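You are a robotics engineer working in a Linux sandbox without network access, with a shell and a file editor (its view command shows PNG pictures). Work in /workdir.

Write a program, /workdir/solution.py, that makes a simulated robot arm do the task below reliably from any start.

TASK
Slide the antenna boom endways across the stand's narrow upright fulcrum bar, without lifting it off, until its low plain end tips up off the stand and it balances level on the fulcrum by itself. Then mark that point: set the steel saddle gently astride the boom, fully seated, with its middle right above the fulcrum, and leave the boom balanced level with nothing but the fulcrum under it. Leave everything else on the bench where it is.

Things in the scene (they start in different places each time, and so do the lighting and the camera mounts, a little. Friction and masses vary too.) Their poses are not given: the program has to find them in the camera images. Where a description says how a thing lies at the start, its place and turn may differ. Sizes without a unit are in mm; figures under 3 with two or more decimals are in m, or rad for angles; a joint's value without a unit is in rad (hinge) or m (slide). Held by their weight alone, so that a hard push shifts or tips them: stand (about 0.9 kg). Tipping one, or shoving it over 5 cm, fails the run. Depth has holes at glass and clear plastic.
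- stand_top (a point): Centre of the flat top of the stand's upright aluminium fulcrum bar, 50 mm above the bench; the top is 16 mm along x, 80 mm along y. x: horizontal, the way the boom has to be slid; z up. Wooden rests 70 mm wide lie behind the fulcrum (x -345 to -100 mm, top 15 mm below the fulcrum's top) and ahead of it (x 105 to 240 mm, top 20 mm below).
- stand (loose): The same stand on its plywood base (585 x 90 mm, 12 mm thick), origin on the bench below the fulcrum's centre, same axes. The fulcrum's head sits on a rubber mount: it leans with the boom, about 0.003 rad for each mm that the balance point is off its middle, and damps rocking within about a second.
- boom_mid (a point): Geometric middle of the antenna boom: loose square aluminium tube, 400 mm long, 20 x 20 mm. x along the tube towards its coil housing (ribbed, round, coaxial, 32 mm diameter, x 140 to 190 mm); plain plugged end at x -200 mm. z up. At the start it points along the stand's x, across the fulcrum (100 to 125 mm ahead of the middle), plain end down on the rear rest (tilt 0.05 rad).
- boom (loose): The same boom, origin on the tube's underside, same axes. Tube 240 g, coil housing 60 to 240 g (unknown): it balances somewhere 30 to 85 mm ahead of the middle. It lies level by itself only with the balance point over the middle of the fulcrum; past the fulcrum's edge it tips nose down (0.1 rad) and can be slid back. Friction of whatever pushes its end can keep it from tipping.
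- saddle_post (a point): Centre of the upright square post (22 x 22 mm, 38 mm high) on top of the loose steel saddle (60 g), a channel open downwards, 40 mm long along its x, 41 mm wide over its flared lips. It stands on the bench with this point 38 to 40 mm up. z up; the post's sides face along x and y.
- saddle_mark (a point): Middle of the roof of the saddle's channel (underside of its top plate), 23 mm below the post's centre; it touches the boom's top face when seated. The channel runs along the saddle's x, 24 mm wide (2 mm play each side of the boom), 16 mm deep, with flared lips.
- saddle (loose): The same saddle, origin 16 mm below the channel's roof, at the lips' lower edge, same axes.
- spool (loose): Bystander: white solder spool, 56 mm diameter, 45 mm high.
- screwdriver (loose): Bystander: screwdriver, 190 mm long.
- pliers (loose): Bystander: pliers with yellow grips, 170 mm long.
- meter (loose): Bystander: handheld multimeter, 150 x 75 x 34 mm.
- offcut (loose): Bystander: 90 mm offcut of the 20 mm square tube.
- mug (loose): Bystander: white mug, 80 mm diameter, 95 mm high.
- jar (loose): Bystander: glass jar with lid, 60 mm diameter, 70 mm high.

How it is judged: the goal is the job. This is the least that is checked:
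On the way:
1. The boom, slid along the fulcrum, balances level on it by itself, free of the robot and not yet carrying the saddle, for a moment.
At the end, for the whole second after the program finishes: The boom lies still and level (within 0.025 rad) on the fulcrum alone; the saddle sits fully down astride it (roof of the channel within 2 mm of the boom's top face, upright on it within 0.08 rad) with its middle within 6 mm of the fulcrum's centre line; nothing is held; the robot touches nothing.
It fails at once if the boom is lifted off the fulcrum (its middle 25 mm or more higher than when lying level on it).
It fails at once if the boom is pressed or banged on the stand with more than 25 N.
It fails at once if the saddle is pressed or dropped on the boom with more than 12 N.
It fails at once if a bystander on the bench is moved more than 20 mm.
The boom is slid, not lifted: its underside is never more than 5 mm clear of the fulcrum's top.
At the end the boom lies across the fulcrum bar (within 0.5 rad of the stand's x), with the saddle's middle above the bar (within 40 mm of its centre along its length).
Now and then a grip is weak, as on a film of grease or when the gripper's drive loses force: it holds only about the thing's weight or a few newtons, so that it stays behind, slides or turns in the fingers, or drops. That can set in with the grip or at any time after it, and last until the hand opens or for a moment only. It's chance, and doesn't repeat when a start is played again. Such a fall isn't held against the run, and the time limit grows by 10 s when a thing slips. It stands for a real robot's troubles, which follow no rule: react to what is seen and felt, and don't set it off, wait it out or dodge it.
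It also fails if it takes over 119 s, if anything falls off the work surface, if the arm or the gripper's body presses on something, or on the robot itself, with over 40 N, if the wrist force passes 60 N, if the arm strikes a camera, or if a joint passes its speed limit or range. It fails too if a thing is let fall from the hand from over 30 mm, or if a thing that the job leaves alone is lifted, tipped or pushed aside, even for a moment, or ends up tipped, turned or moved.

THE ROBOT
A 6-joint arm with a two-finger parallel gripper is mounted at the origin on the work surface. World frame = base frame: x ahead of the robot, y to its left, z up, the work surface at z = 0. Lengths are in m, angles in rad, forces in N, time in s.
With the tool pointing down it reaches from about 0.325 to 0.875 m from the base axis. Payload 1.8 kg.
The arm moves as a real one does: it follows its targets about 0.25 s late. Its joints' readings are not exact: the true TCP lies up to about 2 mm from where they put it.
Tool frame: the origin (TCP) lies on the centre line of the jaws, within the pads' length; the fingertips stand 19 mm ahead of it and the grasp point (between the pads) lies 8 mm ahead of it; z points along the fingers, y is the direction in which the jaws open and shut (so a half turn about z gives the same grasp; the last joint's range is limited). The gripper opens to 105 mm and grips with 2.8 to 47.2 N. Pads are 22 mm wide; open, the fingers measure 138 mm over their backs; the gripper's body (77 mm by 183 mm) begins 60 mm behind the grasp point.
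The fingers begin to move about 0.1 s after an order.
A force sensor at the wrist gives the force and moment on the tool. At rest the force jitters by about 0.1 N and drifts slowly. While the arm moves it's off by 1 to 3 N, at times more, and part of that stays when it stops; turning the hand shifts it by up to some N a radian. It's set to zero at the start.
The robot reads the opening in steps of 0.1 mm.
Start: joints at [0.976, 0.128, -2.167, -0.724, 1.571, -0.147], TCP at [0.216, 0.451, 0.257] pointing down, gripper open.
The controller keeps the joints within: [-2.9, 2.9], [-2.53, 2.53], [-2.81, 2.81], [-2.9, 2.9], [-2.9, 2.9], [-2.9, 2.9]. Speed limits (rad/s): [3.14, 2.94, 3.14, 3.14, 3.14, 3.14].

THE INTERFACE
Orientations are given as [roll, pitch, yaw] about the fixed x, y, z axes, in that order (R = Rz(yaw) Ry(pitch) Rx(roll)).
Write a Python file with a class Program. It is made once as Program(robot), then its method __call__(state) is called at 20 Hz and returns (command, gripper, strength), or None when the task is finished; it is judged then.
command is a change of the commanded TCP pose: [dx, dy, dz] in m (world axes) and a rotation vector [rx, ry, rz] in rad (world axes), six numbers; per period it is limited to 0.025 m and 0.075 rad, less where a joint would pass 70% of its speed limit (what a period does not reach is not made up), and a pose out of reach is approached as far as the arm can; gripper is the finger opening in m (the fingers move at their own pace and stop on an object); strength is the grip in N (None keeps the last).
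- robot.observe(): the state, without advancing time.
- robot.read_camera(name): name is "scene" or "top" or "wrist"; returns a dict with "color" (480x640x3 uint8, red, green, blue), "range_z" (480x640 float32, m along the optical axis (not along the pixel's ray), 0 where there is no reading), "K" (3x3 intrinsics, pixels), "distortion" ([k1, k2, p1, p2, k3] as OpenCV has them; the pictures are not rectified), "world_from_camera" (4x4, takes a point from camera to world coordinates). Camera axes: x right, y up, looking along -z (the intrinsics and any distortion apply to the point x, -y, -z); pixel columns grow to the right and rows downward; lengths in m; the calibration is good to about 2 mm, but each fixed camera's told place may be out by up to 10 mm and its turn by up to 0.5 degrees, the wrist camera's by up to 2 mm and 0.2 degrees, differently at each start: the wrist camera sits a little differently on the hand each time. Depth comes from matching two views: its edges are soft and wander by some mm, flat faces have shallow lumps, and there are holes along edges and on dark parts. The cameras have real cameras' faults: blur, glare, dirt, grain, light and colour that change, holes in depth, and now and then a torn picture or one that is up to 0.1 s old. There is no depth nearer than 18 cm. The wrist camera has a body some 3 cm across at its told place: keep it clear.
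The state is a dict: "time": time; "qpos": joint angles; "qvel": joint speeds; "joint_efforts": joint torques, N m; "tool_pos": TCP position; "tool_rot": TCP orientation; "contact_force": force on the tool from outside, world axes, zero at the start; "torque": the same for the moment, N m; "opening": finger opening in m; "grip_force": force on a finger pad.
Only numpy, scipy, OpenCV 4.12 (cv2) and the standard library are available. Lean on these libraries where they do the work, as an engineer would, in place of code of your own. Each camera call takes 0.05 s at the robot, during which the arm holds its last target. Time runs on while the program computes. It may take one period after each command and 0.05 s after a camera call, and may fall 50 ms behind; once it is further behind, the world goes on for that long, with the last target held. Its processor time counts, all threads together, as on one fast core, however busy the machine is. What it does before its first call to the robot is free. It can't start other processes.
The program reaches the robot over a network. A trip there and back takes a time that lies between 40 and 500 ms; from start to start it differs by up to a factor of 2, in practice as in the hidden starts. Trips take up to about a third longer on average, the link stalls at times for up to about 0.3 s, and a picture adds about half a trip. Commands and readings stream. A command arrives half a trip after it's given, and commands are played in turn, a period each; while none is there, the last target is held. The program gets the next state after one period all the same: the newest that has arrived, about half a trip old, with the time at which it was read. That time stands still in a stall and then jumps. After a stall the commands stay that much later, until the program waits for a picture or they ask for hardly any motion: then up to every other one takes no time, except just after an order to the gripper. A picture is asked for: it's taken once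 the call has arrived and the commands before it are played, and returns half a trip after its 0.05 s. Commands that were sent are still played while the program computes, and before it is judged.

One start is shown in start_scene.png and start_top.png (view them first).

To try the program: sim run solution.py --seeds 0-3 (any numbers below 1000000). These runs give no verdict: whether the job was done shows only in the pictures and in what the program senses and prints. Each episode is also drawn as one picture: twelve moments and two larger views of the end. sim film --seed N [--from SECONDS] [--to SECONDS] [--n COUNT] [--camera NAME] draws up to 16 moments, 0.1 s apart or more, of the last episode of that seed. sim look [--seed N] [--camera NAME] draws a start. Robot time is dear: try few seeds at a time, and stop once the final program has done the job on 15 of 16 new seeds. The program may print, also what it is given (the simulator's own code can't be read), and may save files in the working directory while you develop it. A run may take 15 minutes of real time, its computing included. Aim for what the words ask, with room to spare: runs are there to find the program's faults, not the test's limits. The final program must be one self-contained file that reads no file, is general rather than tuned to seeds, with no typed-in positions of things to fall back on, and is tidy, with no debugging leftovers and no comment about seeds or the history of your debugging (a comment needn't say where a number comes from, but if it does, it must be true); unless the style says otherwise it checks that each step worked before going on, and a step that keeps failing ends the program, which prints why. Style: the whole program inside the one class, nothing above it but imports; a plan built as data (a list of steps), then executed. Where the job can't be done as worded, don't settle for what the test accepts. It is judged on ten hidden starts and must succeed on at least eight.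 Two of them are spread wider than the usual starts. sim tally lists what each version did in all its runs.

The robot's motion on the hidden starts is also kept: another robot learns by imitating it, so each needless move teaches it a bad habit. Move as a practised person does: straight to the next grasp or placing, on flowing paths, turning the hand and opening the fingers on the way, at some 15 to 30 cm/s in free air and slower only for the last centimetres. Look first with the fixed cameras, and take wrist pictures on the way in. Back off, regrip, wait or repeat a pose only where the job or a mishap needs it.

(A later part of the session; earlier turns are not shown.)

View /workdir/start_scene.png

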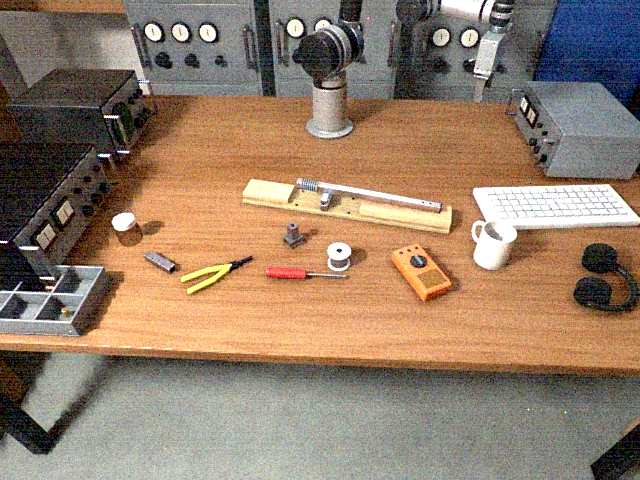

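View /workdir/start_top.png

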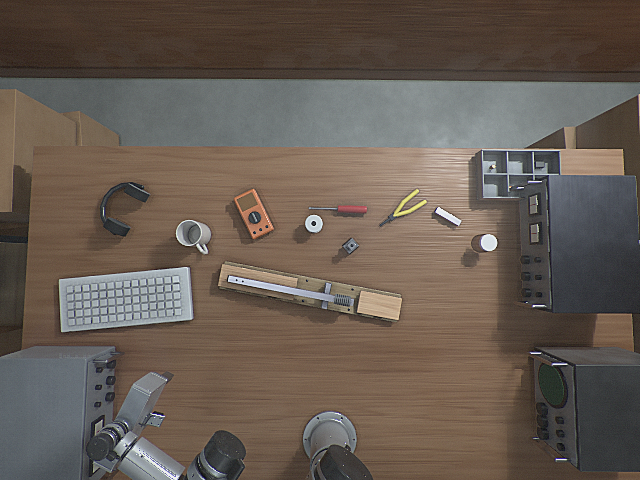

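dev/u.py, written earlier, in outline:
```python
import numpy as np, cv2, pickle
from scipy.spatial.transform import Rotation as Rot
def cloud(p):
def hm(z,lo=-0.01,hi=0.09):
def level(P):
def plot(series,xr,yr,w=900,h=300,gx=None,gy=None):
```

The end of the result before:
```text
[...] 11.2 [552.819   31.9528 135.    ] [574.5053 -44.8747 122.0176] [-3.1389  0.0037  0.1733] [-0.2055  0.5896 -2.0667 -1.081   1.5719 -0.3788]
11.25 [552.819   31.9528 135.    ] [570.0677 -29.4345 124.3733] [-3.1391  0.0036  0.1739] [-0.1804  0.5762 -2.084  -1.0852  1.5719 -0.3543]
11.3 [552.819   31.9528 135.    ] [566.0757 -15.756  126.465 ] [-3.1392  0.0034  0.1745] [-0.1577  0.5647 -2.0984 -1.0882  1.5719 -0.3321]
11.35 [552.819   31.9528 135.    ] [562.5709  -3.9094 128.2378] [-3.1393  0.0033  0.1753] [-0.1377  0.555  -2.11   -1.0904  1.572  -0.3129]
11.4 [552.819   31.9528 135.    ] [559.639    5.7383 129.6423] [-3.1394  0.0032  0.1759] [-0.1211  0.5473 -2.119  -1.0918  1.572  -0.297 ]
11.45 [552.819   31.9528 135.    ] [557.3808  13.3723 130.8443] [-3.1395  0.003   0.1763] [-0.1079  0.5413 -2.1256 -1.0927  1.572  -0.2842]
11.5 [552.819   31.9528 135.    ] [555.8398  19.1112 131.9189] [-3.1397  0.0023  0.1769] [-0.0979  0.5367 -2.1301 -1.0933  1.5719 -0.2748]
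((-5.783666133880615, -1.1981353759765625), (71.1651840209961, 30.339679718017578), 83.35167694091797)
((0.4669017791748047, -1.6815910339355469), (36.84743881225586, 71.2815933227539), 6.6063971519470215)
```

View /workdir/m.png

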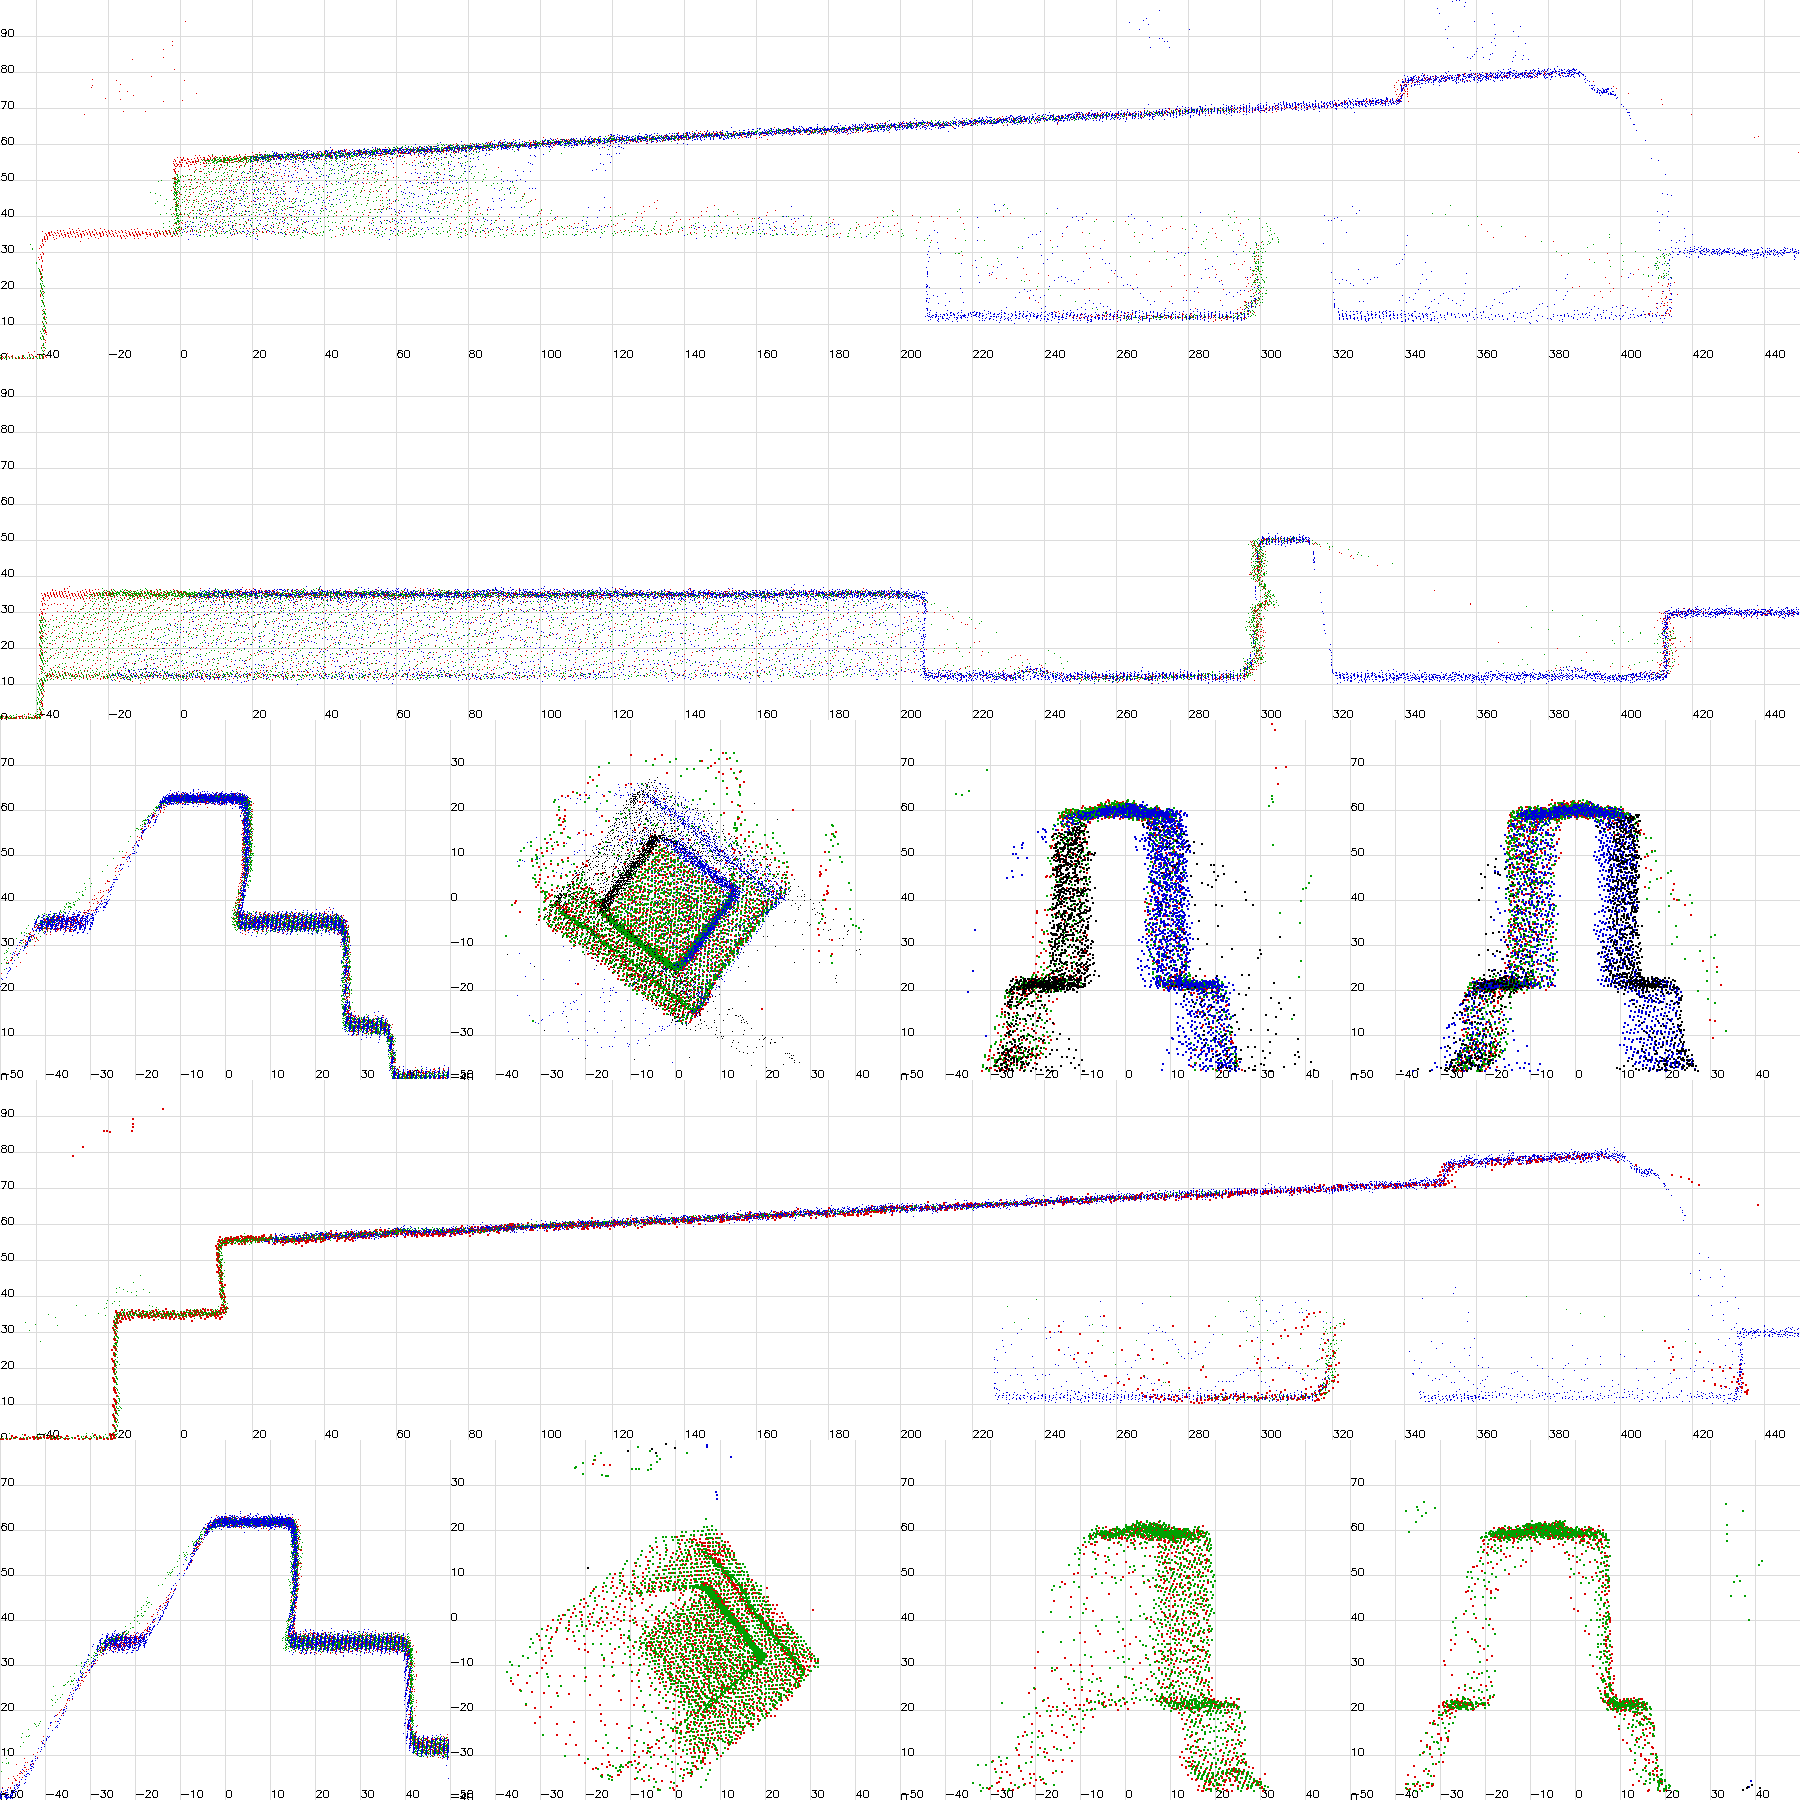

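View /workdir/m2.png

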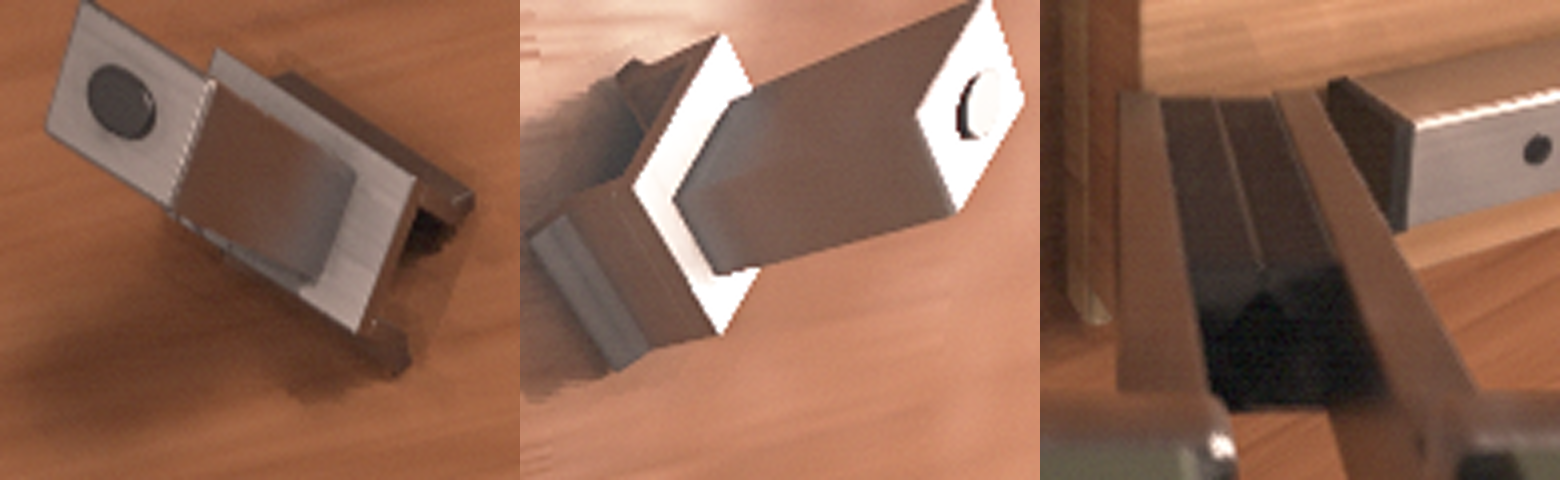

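```bash
cd /workdir; cat > solution.py <<'E'
import cv2
import numpy as np
from scipy import ndimage
from scipy.optimize import least_squares
from scipy.spatial.transform import Rotation


class Program:
    """Balances the antenna boom on the fulcrum and marks the point with the saddle.

    Poses are [x, y, z, roll, pitch, yaw] in the world frame.
    """

    class Failed(Exception):
        """A step did not have the effect it should have had."""

    # Shapes are unions of boxes, in mm: x range, y range, z range, radius of the edges along x.
    STAND = np.array([
        [-345, 240, -45, 45, -20, 12, 0],    # base
        [-345, -100, -35, 35, -20, 35, 0],   # rear rest
        [105, 240, -35, 35, -20, 30, 0],     # front rest
        [-8, 8, -40, 40, -20, 50, 0],        # fulcrum
    ]) / 1000
    BOOM = np.array([
        [-200, 200, -10, 10, 0, 20, 0],      # tube
        [140, 190, -16, 16, -6, 26, 16],     # coil housing
    ]) / 1000
    SADDLE = np.array([
        [-11, 11, -11, 11, 16, 58, 0],       # post
        [-20, 20, -15, 15, 16, 20, 0],       # top plate
        [-20, 20, 12, 15, 5, 20, 0],         # walls
        [-20, 20, -15, -12, 5, 20, 0],
        [-20, 20, 14, 18, 2, 6, 2],          # flared lips
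        [-20, 20, -18, -14, 2, 6, 2],
        [-20, 20, 16.5, 20.5, -1, 3, 2],
        [-20, 20, -20.5, -16.5, -1, 3, 2],
    ]) / 1000

    UP = np.array([0.0, 0.0, 1.0])
    PERIOD = 0.05
    REACH = 0.9
    CELL = 0.004                # grid of the height map

    TRAVEL_SPEED = 0.28
    NEAR_SPEED = 0.12
    PUSH_SPEED = 0.04
    SEAT_SPEED = 0.012
    TURN_SPEED = 1.3

    REST_DROP = 0.015           # rear rest below the fulcrum's top
    FOREMOST_BALANCE = 0.085    # balance point ahead of the boom's middle, at most
    LEAN_PER_M = 3.0            # tilt of the boom per offset of its balance point
    PUSH_STEP = 0.010           # short enough not to skip the 16 mm wide fulcrum
    RELEASE = 0.006             # easing off, so that friction does not hold the boom's end
    HAND_LEAN = 0.4
    FULLY_OPEN = 0.105
    FINGERTIP = 0.019

    ROOF = 0.016                # above the saddle's origin
    HOLD = 0.053                # TCP above the saddle's origin; leaves the channel in depth range
    HOVER = 0.024               # roof above the boom for the last look
    POST_OPENING = 0.044
    CARRY_GRIP = 20.0
    SEAT_GRIP = 4.0             # lets the post slide in the pads before it presses hard

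    def __init__(self, robot):
        self.robot = robot
        self.stand_templates = self.make_stand_templates()
        self.saddle_template = self.make_saddle_template()
        self.rays = {}
        self.state = None
        self.target_pos = self.target_rot = None
        self.opening, self.strength = self.FULLY_OPEN, self.CARRY_GRIP
        self.stand = self.boom = self.saddle = None
        # Name, action, step to resume from if it fails, failures that end the program.
        self.plan = [
            ("survey", self.survey, "survey", 3),
            ("balance boom", self.balance_boom, "balance boom", 3),
            ("grasp saddle", self.grasp_saddle, "grasp saddle", 3),
            ("carry saddle", self.carry_saddle, "grasp saddle", 4),
            ("seat saddle", self.seat_saddle, "grasp saddle", 3),
            ("check result", self.check_result, "grasp saddle", 1),
        ]
        self.commands = self.execute()

    def __call__(self, state):
        self.state = state
        command = next(self.commands, None)
        return None if command is None else (command, self.opening, self.strength)

    def execute(self):
        self.target_pos, self.target_rot = self.tool_pose()
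        names = [step[0] for step in self.plan]
        failures = dict.fromkeys(names, 0)
        index = 0
        while index < len(self.plan):
            name, action, resume, limit = self.plan[index]
            try:
                yield from action() or ()
                index += 1
            except self.Failed as reason:
                failures[name] += 1
                print(f"{name}: {reason}")
                if failures[name] >= limit:
                    print(f"Giving up: '{name}' failed {limit} times.")
                    return
                index = names.index(resume)

    # ---------------------------------------------------------------- steps

    def survey(self):
        """Finds stand, boom and saddle roughly with the top camera."""
        points = self.look("top")
        heights = self.height_map(points)
        coarse = cv2.resize(heights, None, fx=0.5, fy=0.5, interpolation=cv2.INTER_AREA)
        error, place, yaw = min(
            ((*self.match(coarse, template, 2 * self.CELL), yaw)
             for yaw, template in self.stand_templates), key=lambda found: found[0])
        self.dbg('stand match', error)
        if error > 0.014:
            raise self.Failed("the stand is not to be seen")
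        self.stand, _ = self.fit(points, self.STAND, [*place, 0, 0, 0, yaw], [0, 1, 5], (0.02, 0.01))
        self.boom, _ = self.fit(points[points[:, 2] > 0.045], self.BOOM,
                                self.starting_boom(self.stand), [0, 1, 5], (0.02, 0.01))
        error, place = self.match(heights, self.saddle_template, self.CELL)
        self.dbg('saddle match', error, place)
        if error > 0.012:
            raise self.Failed("the saddle is not to be seen")
        self.saddle = np.array([*place, 0.001, 0, 0, 0])

    def balance_boom(self):
        """Nudges the boom along until it tips up, then trims it by the lean that is left."""
        side, lost = 0, 0.0
        for _ in range(14):
            slide = self.slide_wanted()
            if slide == 0:
                return
            if np.sign(slide) != side:
                side = np.sign(slide)
                pos, rot = self.push_pose(side, -0.025)
                yield from self.travel(pos + 0.025 * self.UP, rot)
                yield from self.pause(0.25)
                self.locate_boom(self.look("wrist"))
                slide = self.slide_wanted()
                path = [(*self.push_pose(side, -0.012), self.NEAR_SPEED)]
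            else:
                path = [(*self.push_pose(side, lost - 0.003), self.PUSH_SPEED)]
            before = self.boom_advance()
            yield from self.move(path + [(*self.push_pose(side, abs(slide) + lost), self.PUSH_SPEED)])
            yield from self.move([(*self.push_pose(side, abs(slide) + lost - self.RELEASE), self.NEAR_SPEED)], blend=0.2)
            yield from self.pause(0.5)
            yield from self.watch_boom()
            moved = side * (self.boom_advance() - before)
            self.dbg('push', slide, moved, lost)
            lost = np.clip(lost + abs(slide) - moved, -0.004, 0.007)
        raise self.Failed("the boom does not come level")

    def grasp_saddle(self):
        rot = self.hand_along(self.boom[5])
        yield from self.travel(self.saddle[:3] + 0.11 * self.UP, rot, self.POST_OPENING)
        yield from self.pause(0.25)
        self.locate_saddle(self.look("wrist"))
        grasp = self.to_world(self.saddle, [0, 0, self.HOLD])
        rot = self.hand_along(self.saddle[5], self.boom[5])
        yield from self.move([(grasp + 0.032 * self.UP, rot, self.NEAR_SPEED), (grasp, rot, 0.07)])
        yield from self.pause(0.2)
        self.opening, self.strength = 0.0, self.CARRY_GRIP
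        yield from self.wait_for(lambda: self.state["opening"] < 0.026 and self.state["grip_force"] > 1, 2.0)
        self.dbg('grasp', self.state['opening'], self.state['grip_force'], self.state['tool_pos'] - grasp)
        self.check_grip()

    def carry_saddle(self):
        hover = self.seat_point() + (self.HOLD - self.ROOF + self.HOVER) * self.UP
        rot = self.hand_along(self.boom[5])
        above = hover + 0.022 * self.UP
        start = self.target_pos
        clear = np.r_[0.75 * start[:2] + 0.25 * above[:2], above[2]]
        yield from self.move([(start + 0.04 * self.UP, self.target_rot, 0.18),
                              (clear, None, self.TRAVEL_SPEED),
                              (above, rot, self.TRAVEL_SPEED),
                              (hover, rot, 0.08)], guard=self.check_grip)
        yield from self.pause(0.4)
        self.check_grip()

    def seat_saddle(self):
        points = self.look("wrist")
        self.check_grip()
        pos, rot = self.tool_pose()
        held = np.r_[pos - self.HOLD * self.UP, 0, 0, self.boom[5]]
        self.locate_boom(points[self.distance(points, self.SADDLE, held) > 0.005])
        self.saddle, n = self.fit(self.off_stand_and_boom(points), self.SADDLE, held, [0, 1, 2], (0.008, 0.003))
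        self.dbg('held', self.saddle - held, n)
        seated = pos + self.seat_point() - self.to_world(self.saddle, [0, 0, self.ROOF])
        self.dbg('shift', seated - self.target_pos)
        rot = self.hand_along(self.boom[5])
        self.strength = self.SEAT_GRIP
        unloaded = self.state["contact_force"][2]
        yield from self.move([(seated + 0.02 * self.UP, rot, 0.03), (seated + 0.004 * self.UP, rot, 0.03),
                              (seated - 0.0008 * self.UP, rot, self.SEAT_SPEED)], guard=self.check_grip)
        yield from self.wait_for(lambda: self.state["tool_pos"][2] < seated[2] + 0.0003
                                 or self.state["contact_force"][2] > unloaded + 2, 1.5)
        self.dbg('seat', self.state['tool_pos'] - seated, self.state['contact_force'][2] - unloaded)
        self.opening = self.POST_OPENING
        yield from self.wait_for(lambda: self.state["opening"] > 0.026, 2.0)
        yield from self.move([(self.target_pos + 0.06 * self.UP, rot, 0.18)])

    def check_result(self):
        yield from self.pause(0.25)
        points = self.look("wrist")
        self.saddle = np.r_[self.seat_point() - self.ROOF * self.UP, self.boom[3:]]
        self.locate_boom(points[self.distance(points, self.SADDLE, self.saddle) > 0.006])
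        self.saddle, n = self.fit(self.off_stand_and_boom(points), self.SADDLE, self.saddle, range(6), (0.01, 0.003))
        self.dbg('final', self.to_local(self.stand, self.saddle[:3]), self.to_local(self.boom, self.saddle[:3]), self.saddle[3:] - self.boom[3:], n)

    def dbg(self, *a):
        pass

    # ---------------------------------------------------------------- geometry of the job

    def starting_boom(self, stand):
        """The middle of the range of poses in which the boom starts on this stand."""
        return np.r_[self.to_world(stand, [-0.1125, 0, 0.045]), 0, -0.05, stand[5]]

    def boom_advance(self):
        """How far the boom's middle is ahead of the fulcrum."""
        return self.to_local(self.stand, self.boom[:3])[0]

    def tail_is_down(self):
        resting_tilt = self.REST_DROP / (0.192 - self.boom_advance())
        return -self.boom[4] > resting_tilt - 0.006

    def slide_wanted(self):
        """The next slide along the stand's x; 0 if the boom lies level."""
        tilt = self.boom[4]
        if -0.008 < tilt < 0.014:
            return 0.0
        if self.tail_is_down():
            return max(self.PUSH_STEP, 0.002 - self.boom_advance() - self.FOREMOST_BALANCE)
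        if tilt > 0.05:
            return -self.PUSH_STEP
        return np.clip(-tilt / self.LEAN_PER_M, -0.007, 0.007)

    def push_pose(self, side, depth):
        """Hand pose with the lower fingertip `depth` past the end that is pushed towards `side`."""
        yaw = self.boom[5]
        ahead = side * np.array([np.cos(yaw), np.sin(yaw), 0])
        rot = Rotation.from_rotvec(self.HAND_LEAN * np.cross(ahead, self.UP)) * self.hand_along(yaw)
        lower_finger = -np.sign(rot.apply([0, 1, 0])[2])
        tip = rot.apply([0, lower_finger * self.FULLY_OPEN / 2, self.FINGERTIP])
        return self.to_world(self.boom, [-side * 0.2, 0, 0.012]) + depth * ahead - tip, rot

    def seat_point(self):
        """The point of the boom's top face that is right above the fulcrum."""
        a, b = self.to_world(self.boom, [[0, 0, 0.02], [0.1, 0, 0.02]])
        xa, xb = self.to_local(self.stand, np.array([a, b]))[:, 0]
        return a + (b - a) * xa / (xa - xb)

    def hand_along(self, yaw, near=None):
        """Hand pointing down with its jaws opening along `yaw`, camera away from the base."""
        reference = 0 if near is None else near % np.pi - np.pi / 2
        turn = reference + (yaw - reference) % np.pi - np.pi / 2
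        return Rotation.from_euler("xyz", [np.pi, 0, turn])

    @staticmethod
    def to_world(pose, points):
        return Rotation.from_euler("xyz", pose[3:]).apply(points) + pose[:3]

    @staticmethod
    def to_local(pose, points):
        return (points - pose[:3]) @ Rotation.from_euler("xyz", pose[3:]).as_matrix()

    # ---------------------------------------------------------------- motion

    def tool_pose(self):
        return np.array(self.state["tool_pos"]), Rotation.from_euler("xyz", self.state["tool_rot"])

    def check_grip(self):
        if not 0.017 < self.state["opening"] < 0.027:
            raise self.Failed("the saddle's post is not between the fingers")

    def travel(self, pos, rot, opening=None):
        """Goes through free air, rising clear of the stand first if the hand is low."""
        start, path = self.target_pos, []
        if start[2] < 0.13 and np.linalg.norm((pos - start)[:2]) > 0.06:
            path = [(np.r_[start[:2], 0.135], self.target_rot, self.TRAVEL_SPEED),
                    (np.r_[0.2 * start[:2] + 0.8 * pos[:2], 0.135], None, self.TRAVEL_SPEED)]
        for command in self.move(path + [(pos, rot, self.TRAVEL_SPEED)]):
            if opening is not None and np.linalg.norm(self.target_pos - pos) < 0.12:
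                self.opening = opening
            yield command

    def move(self, waypoints, blend=0.35, guard=None):
        """Follows (position, rotation, speed) waypoints with rounded corners and smooth ends.

        A waypoint without a rotation is passed while the hand turns on to the next one.
        """
        start_rot = self.target_rot
        positions = np.array([self.target_pos] + [w[0] for w in waypoints])
        spans = np.linalg.norm(np.diff(positions, axis=0), axis=1) / [w[2] for w in waypoints] + 1e-6
        keys, turns = [0], [np.zeros(3)]
        for i, (_, rot, _) in enumerate(waypoints, 1):
            if rot is not None:
                turns.append((rot * start_rot.inv()).as_rotvec())
                needed = np.linalg.norm(turns[-1] - turns[-2]) / self.TURN_SPEED
                spans[keys[-1]:i] *= max(1, needed / spans[keys[-1]:i].sum())
                keys.append(i)
        knots = np.r_[0, np.cumsum(spans)]
        times = np.arange(self.PERIOD, knots[-1] + self.PERIOD, self.PERIOD)
        tracks = [np.interp(times, knots, p) for p in positions.T]
        tracks += [np.interp(times, knots[keys], r) for r in np.transpose(turns)]
        window = np.hanning(round(blend / self.PERIOD) + 3)[1:-1]
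        first = np.r_[positions[0], 0, 0, 0]
        steps = [np.convolve(np.diff(track, prepend=x0), window / window.sum())
                 for track, x0 in zip(tracks, first)]
        for sample in first + np.cumsum(steps, axis=1).T:
            if guard:
                guard()
            pos, rot = sample[:3], Rotation.from_rotvec(sample[3:]) * start_rot
            command = np.r_[pos - self.target_pos, (rot * self.target_rot.inv()).as_rotvec()]
            self.target_pos, self.target_rot = pos, rot
            yield command

    def pause(self, seconds):
        for _ in range(round(seconds / self.PERIOD)):
            yield np.zeros(6)

    def wait_for(self, condition, seconds):
        for command in self.pause(seconds):
            if condition():
                return True
            yield command
        return False

    # ---------------------------------------------------------------- vision

    def look(self, camera):
        """World points above the bench, with the camera's tilt and height corrected by the bench."""
        picture = self.robot.read_camera(camera)
        self.state = self.robot.observe()
        depth = picture["range_z"]
        if camera not in self.rays:
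            pixels = np.indices(depth.shape, np.float32)[::-1].reshape(2, -1).T
            flat = cv2.undistortPoints(pixels[:, None].copy(), np.array(picture["K"]), np.array(picture["distortion"]))[:, 0]
            self.rays[camera] = np.c_[flat[:, 0], -flat[:, 1], -np.ones(len(flat))].astype(np.float32)
        good = depth > 0
        if camera == "wrist":
            # Soft edges leave points hanging between a thing and its background.
            filled = cv2.medianBlur(depth, 3)
            good &= cv2.morphologyEx(filled, cv2.MORPH_GRADIENT, np.ones((3, 3))) < 0.03 * depth
        index = np.flatnonzero(good)
        transform = np.array(picture["world_from_camera"], np.float32)
        eye = transform[:3, 3]
        points = (self.rays[camera][index] * depth.ravel()[index, None]) @ transform[:3, :3].T
        sample = points[::23].astype(float)
        design = np.c_[sample[:, :2], np.ones(len(sample))]
        plane = np.array([0, 0, -eye[2]])
        for tolerance in (0.009, 0.004, 0.002) if camera == "wrist" else (0.025, 0.01, 0.005):
            bench = np.abs(design @ plane - sample[:, 2]) < tolerance
            if bench.sum() < 300:
                raise self.Failed(f"the {camera} camera does not show the bench")
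            plane = np.linalg.lstsq(design[bench], sample[bench, 2], rcond=None)[0]
        points = points[points @ np.float32([-plane[0], -plane[1], 1]) - plane[2] > (0.003 if camera == "wrist" else -0.02)]
        return Rotation.from_rotvec([-plane[1], plane[0], 0]).apply(points) + [eye[0], eye[1], -plane[2]]

    def locate_boom(self, points):
        """Refines the poses of stand and boom."""
        stand, n1 = self.fit(points[points[:, 2] < 0.052], self.STAND, self.stand, [0, 1, 5], (0.02, 0.004))
        guess = np.r_[self.to_world(stand, self.to_local(self.stand, self.boom[:3])), self.boom[3:] + stand[3:] - self.stand[3:]]
        points = points[points[:, 2] > 0.038]
        points = points[self.distance(points, self.STAND, stand) > 0.003]
        boom, n2 = self.fit(points, self.BOOM, guess, [0, 1, 2, 4, 5], (0.025, 0.004))
        self.dbg('boom', stand - self.stand, self.to_local(stand, boom[:3]), (boom - stand)[4:], n1, n2)
        self.stand, self.boom = stand, boom

    def watch_boom(self):
        """Looks at the released boom until it lies on its rest or has stopped rocking."""
        previous = np.inf
        for _ in range(8):
            self.locate_boom(self.look("wrist"))
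            if self.tail_is_down() or abs(self.boom[4] - previous) < 0.002:
                return
            previous = self.boom[4]
            yield from self.pause(0.1)
        raise self.Failed("the boom does not come to rest")

    def locate_saddle(self, points):
        points = self.off_stand_and_boom(points[np.linalg.norm(points[:, :2] - self.saddle[:2], axis=1) < 0.055])
        top = points[np.abs(points[:, 2] - self.saddle[2] - 0.058) < 0.004]
        if len(top) < 50:
            raise self.Failed("the saddle is not where it was expected")
        guesses = [np.r_[np.median(top[:, :2], axis=0), self.saddle[2], 0, 0, yaw] for yaw in np.arange(0, np.pi, np.pi / 18)]
        best = min(guesses, key=lambda g: np.minimum(np.abs(self.distance(points[::2], self.SADDLE, g)), 0.004).sum())
        fits = [self.fit(points, self.SADDLE, best + [0, 0, 0, 0, 0, turn], [0, 1, 2, 5], (0.006,)) for turn in (0, np.pi / 2)]
        self.dbg('saddle', fits, fits[0][0] - self.saddle, len(points))
        self.saddle, _ = max(fits, key=lambda found: found[1])

    def off_stand_and_boom(self, points):
        points = points[self.distance(points, self.STAND, self.stand) > 0.003]
        return points[self.distance(points, self.BOOM, self.boom) > 0.0025]

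    def distance(self, points, shape, pose):
        """Signed distance from each point to the surface of a shape."""
        local = self.to_local(pose, points).T.astype(np.float32)
        low, high, radius = shape[:, 0:6:2], shape[:, 1:6:2], shape[:, 6:]
        x, y, z = (np.abs(local[i] - (low + high)[:, i, None] / 2) - (high - low)[:, i, None] / 2 for i in range(3))

        def corner(a, b):
            return np.sqrt(np.maximum(a, 0) ** 2 + np.maximum(b, 0) ** 2) + np.minimum(np.maximum(a, b), 0)

        return corner(x, corner(y + radius, z + radius) - radius).min(axis=0)

    def fit(self, points, shape, guess, free, gates):
        """Fits the `free` coordinates of a pose to the points within each gate of the shape in turn.

        Returns the pose and the number of points that lie on the shape.
        """
        pose, free = np.array(guess, float), list(free)
        local = self.to_local(pose, points)
        margin = 1.5 * gates[0]
        points = points[np.all((local > shape[:, 0:6:2].min(0) - margin) & (local < shape[:, 1:6:2].max(0) + margin), axis=1)]
        stride = len(points) // 3000 + 1
        points = points[::stride]
        basis = np.eye(6)[free]
        scale = np.where(np.array(free) < 3, 1, 1 / np.abs(shape).max())
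        for gate in gates:
            near = points[np.abs(self.distance(points, shape, pose)) < gate]
            if len(near) < 30:
                return pose, 0
            result = least_squares(lambda x: 1000 * self.distance(near, shape, pose + ((x - 10) * scale / 1000) @ basis),
                                   np.full(len(free), 10.0), loss="soft_l1", f_scale=gate * 200, diff_step=0.01, xtol=1e-3, ftol=1e-4, max_nfev=15)
            pose += ((result.x - 10) * scale / 1000) @ basis
        return pose, stride * np.sum(np.abs(self.distance(points, shape, pose)) < 0.0015)

    def height_map(self, points):
        """Heights on a grid over the half plane within reach; holes take the nearest value."""
        size = round(self.REACH / self.CELL / 2) * 2
        cells = np.floor(points[:, :2] / self.CELL).astype(int) + [0, size]
        inside = np.all((cells >= 0) & (cells < [size, 2 * size]), axis=1)
        heights = np.full((size, 2 * size), np.nan, np.float32)
        heights[tuple(cells[inside].T)] = np.clip(points[inside, 2], 0, 0.1)
        nearest = ndimage.distance_transform_edt(np.isnan(heights), return_distances=False, return_indices=True)
        return heights[tuple(nearest)]

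    @staticmethod
    def match(heights, template, cell):
        """RMS height error and place of the best match of a template in a height map."""
        model, mask, origin = template
        cost = (cv2.matchTemplate(heights ** 2, mask, cv2.TM_CCORR)
                - 2 * cv2.matchTemplate(heights, model, cv2.TM_CCORR) + np.sum(model ** 2))
        best = np.unravel_index(cost.argmin(), cost.shape)
        return np.sqrt(cost[best] / mask.sum()), (best + origin + [0.5, 0.5 - heights.shape[1] / 2]) * cell

    def make_template(self, parts, cell, radius, border):
        """Blurred height map of (shape, pose) parts, its mask with a border of bench, and its origin."""
        half = round(radius / cell)
        grid = (np.indices((2 * half + 1,) * 2).reshape(2, -1).T - half) * cell
        model = np.zeros(len(grid), np.float32)
        for shape, pose in parts:
            x, y, z = self.to_local(pose, np.c_[grid, np.full(len(grid), pose[2])]).T
            for x0, x1, y0, y1, _, top, _ in shape:
                covered = (x > x0) & (x < x1) & (y > y0) & (y < y1)
                model[covered] = np.maximum(model, pose[2] + top - z)[covered]
        model = model.reshape(2 * half + 1, -1)
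        mask = ndimage.distance_transform_edt(model == 0) <= border / cell
        rows, columns = ndimage.find_objects(mask.astype(int))[0]
        model = ndimage.gaussian_filter(model, 0.004 / cell) * mask
        return model[rows, columns], mask[rows, columns].astype(np.float32), half - np.array([rows.start, columns.start])

    def make_stand_templates(self):
        poses = [np.array([0, 0, 0, 0, 0, yaw]) for yaw in np.linspace(-np.pi, np.pi, 72, endpoint=False)]
        return [(pose[5], self.make_template([(self.STAND, pose), (self.BOOM, self.starting_boom(pose))], 2 * self.CELL, 0.38, 0.016))
                for pose in poses]

    def make_saddle_template(self):
        return self.make_template([(self.SADDLE, np.array([0, 0, 0.001, 0, 0, np.pi / 8]))], self.CELL, 0.05, 0.012)
E
cat > dev/off.py <<'E'
import sys; sys.path.insert(0,'.')
from u import *
from solution import Program
import time
class R:
    def read_camera(s,n): return s.p
    def observe(s): return s.st
class P(Program):
    def dbg(s,*a): print('  ',*a)
r=R(); g=P(r)
E
cat > dev/a5.py <<'E'
from off import *
rows=[]
for k in (0,1):
    d=pickle.load(open(f'data/p1_{k}.pkl','rb')); S=[]
    for t,p,st in d['pics']:
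        r.p,r.st=p,st; t0=time.process_time()
        if t=='top': g.survey(); print(g.stand,g.to_local(g.stand,g.boom[:3]),g.boom[5]-g.stand[5])
        elif t.startswith('sad'): pts=g.look('wrist'); g.locate_saddle(pts)
        else: pts=g.look('wrist'); g.locate_boom(pts)
        print(t,round(time.process_time()-t0,3))
        if t in('in1','sad2','ful'): S.append(pts)
    Ss=[g.to_local(g.saddle,s)*1000 for s in S[:3]]; Ss=[s[np.hypot(s[:,0],s[:,1])<40] for s in Ss]
    rows.append(np.hstack([plot([(s[:,i],s[:,j]) for s in Ss],(-35,35),yr,600,600,5,5) for i,j,yr in ((0,1,(-35,35)),(0,2,(-5,65)),(1,2,(-5,65)))]))
cv2.imwrite('m.png',np.vstack(rows))
E
OMP_NUM_THREADS=1 OPENBLAS_NUM_THREADS=1 python3 dev/a5.py
```

View /workdir/m.png

```text
   stand match 0.007836262
   saddle match 0.005853773 [0.662 0.062]
[ 0.4586 -0.0688  0.      0.      0.     -1.7621] [-0.1059  0.0041  0.045 ] -0.004204962523867151
top 0.091
   boom [-0.0075 -0.0024  0.      0.      0.     -0.0008] [-0.1075  0.0035  0.0449] [-0.0487  0.006 ] 14250 5568
in0 0.05
   boom [-0.0001 -0.0001  0.      0.      0.     -0.0004] [-0.1078  0.0035  0.0449] [-0.0488  0.0061] 13866 6018
in1 0.019
   boom [-0.0001  0.0002  0.      0.      0.     -0.0005] [-0.1077  0.0038  0.0449] [-0.0491  0.0078] 13794 7110
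push 0.019
   boom [ 0.     -0.0001  0.      0.      0.     -0.0001] [-0.108   0.0036  0.0449] [-0.0488  0.007 ] 13710 7050
push 0.017
   saddle [(array([0.6536, 0.0615, 0.0015, 0.    , 0.    , 0.7874]), np.int64(1277)), (array([0.6542, 0.0625, 0.0015, 0.    , 0.    , 2.4007]), np.int64(1054))] [-0.0084 -0.0005  0.0005  0.      0.      0.7874] 1341
sad 0.03
   saddle [(array([0.6536, 0.0618, 0.0015, 0.    , 0.    , 0.7833]), np.int64(1241)), (array([0.6543, 0.0627, 0.0015, 0.    , 0.    , 2.3832]), np.int64(1043))] [ 0.      0.0002  0.      0.      0.     -0.004 ] 1306
sad 0.03
   saddle [(array([0.6535, 0.0616, 0.0016, 0.    , 0.    , 0.7937]), np.int64(1743)), (array([0.6542, 0.0626, 0.0015, 0.    , 0.    , 2.3822]), np.int64(1456))] [-0.0001 -0.0001  0.      0.      0.      0.0104] 1803
sad2 0.03
   boom [ 0.0003 -0.0007  0.      0.      0.      0.0031] [-0.1067  0.0034  0.045 ] [-0.0494  0.005 ] 31320 12110
ful 0.025
   boom [ 0.0001  0.0003  0.      0.      0.     -0.0004] [-0.1065  0.0032  0.0451] [-0.0493  0.0054] 31207 12075
ful 0.022
   stand match 0.0055425433
   saddle match 0.0075578103 [ 0.646 -0.29 ]
[ 0.5563  0.0204  0.      0.      0.     -1.389 ] [-0.1095 -0.0003  0.045 ] 0.004921033278838749
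top 0.059
   boom [ 0.0044 -0.0028  0.      0.      0.     -0.003 ] [-0.1157  0.0003  0.0447] [-0.0474  0.001 ] 13280 5056
in0 0.023
   boom [ 0.0005 -0.0001  0.      0.      0.      0.0013] [-0.116  -0.0001  0.0447] [-0.0476 -0.0002] 13325 5586
in1 0.024
   boom [0.0001 0.0001 0.     0.     0.     0.0002] [-0.1157 -0.0002  0.0448] [-0.0484 -0.0005] 13986 6294
push 0.017
   boom [-0.0002 -0.0001  0.      0.      0.     -0.0008] [-0.116   0.0001  0.0447] [-0.0483  0.0016] 14034 6237
push 0.019
   saddle [(array([ 0.647 , -0.288 ,  0.0015,  0.    ,  0.    ,  2.3373]), np.int64(1367)), (array([ 0.6487, -0.2901,  0.0015,  0.    ,  0.    ,  3.9887]), np.int64(1172))] [0.001  0.002  0.0005 0.     0.     2.3373] 1414
sad 0.027
   saddle [(array([ 0.6484, -0.2898,  0.0015,  0.    ,  0.    ,  2.3218]), np.int64(1286)), (array([ 0.6489, -0.2906,  0.0016,  0.    ,  0.    ,  3.9852]), np.int64(1126))] [ 0.0014 -0.0018  0.      0.      0.     -0.0156] 1356
sad 0.024
   saddle [(array([ 0.6477, -0.289 ,  0.0015,  0.    ,  0.    ,  2.3605]), np.int64(1859)), (array([ 0.6489, -0.2905,  0.0015,  0.    ,  0.    ,  3.973 ]), np.int64(1582))] [-0.0007  0.0007 -0.      0.      0.      0.0387] 1942
sad2 0.039
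   boom [0.0005 0.0001 0.     0.     0.     0.0032] [-0.1154 -0.0004  0.0448] [-0.0479 -0.0016] 33192 12120
ful 0.025
   boom [-0.      0.      0.      0.      0.      0.0006] [-0.1146 -0.0004  0.0448] [-0.0479 -0.0021] 33048 12220
ful 0.024
```

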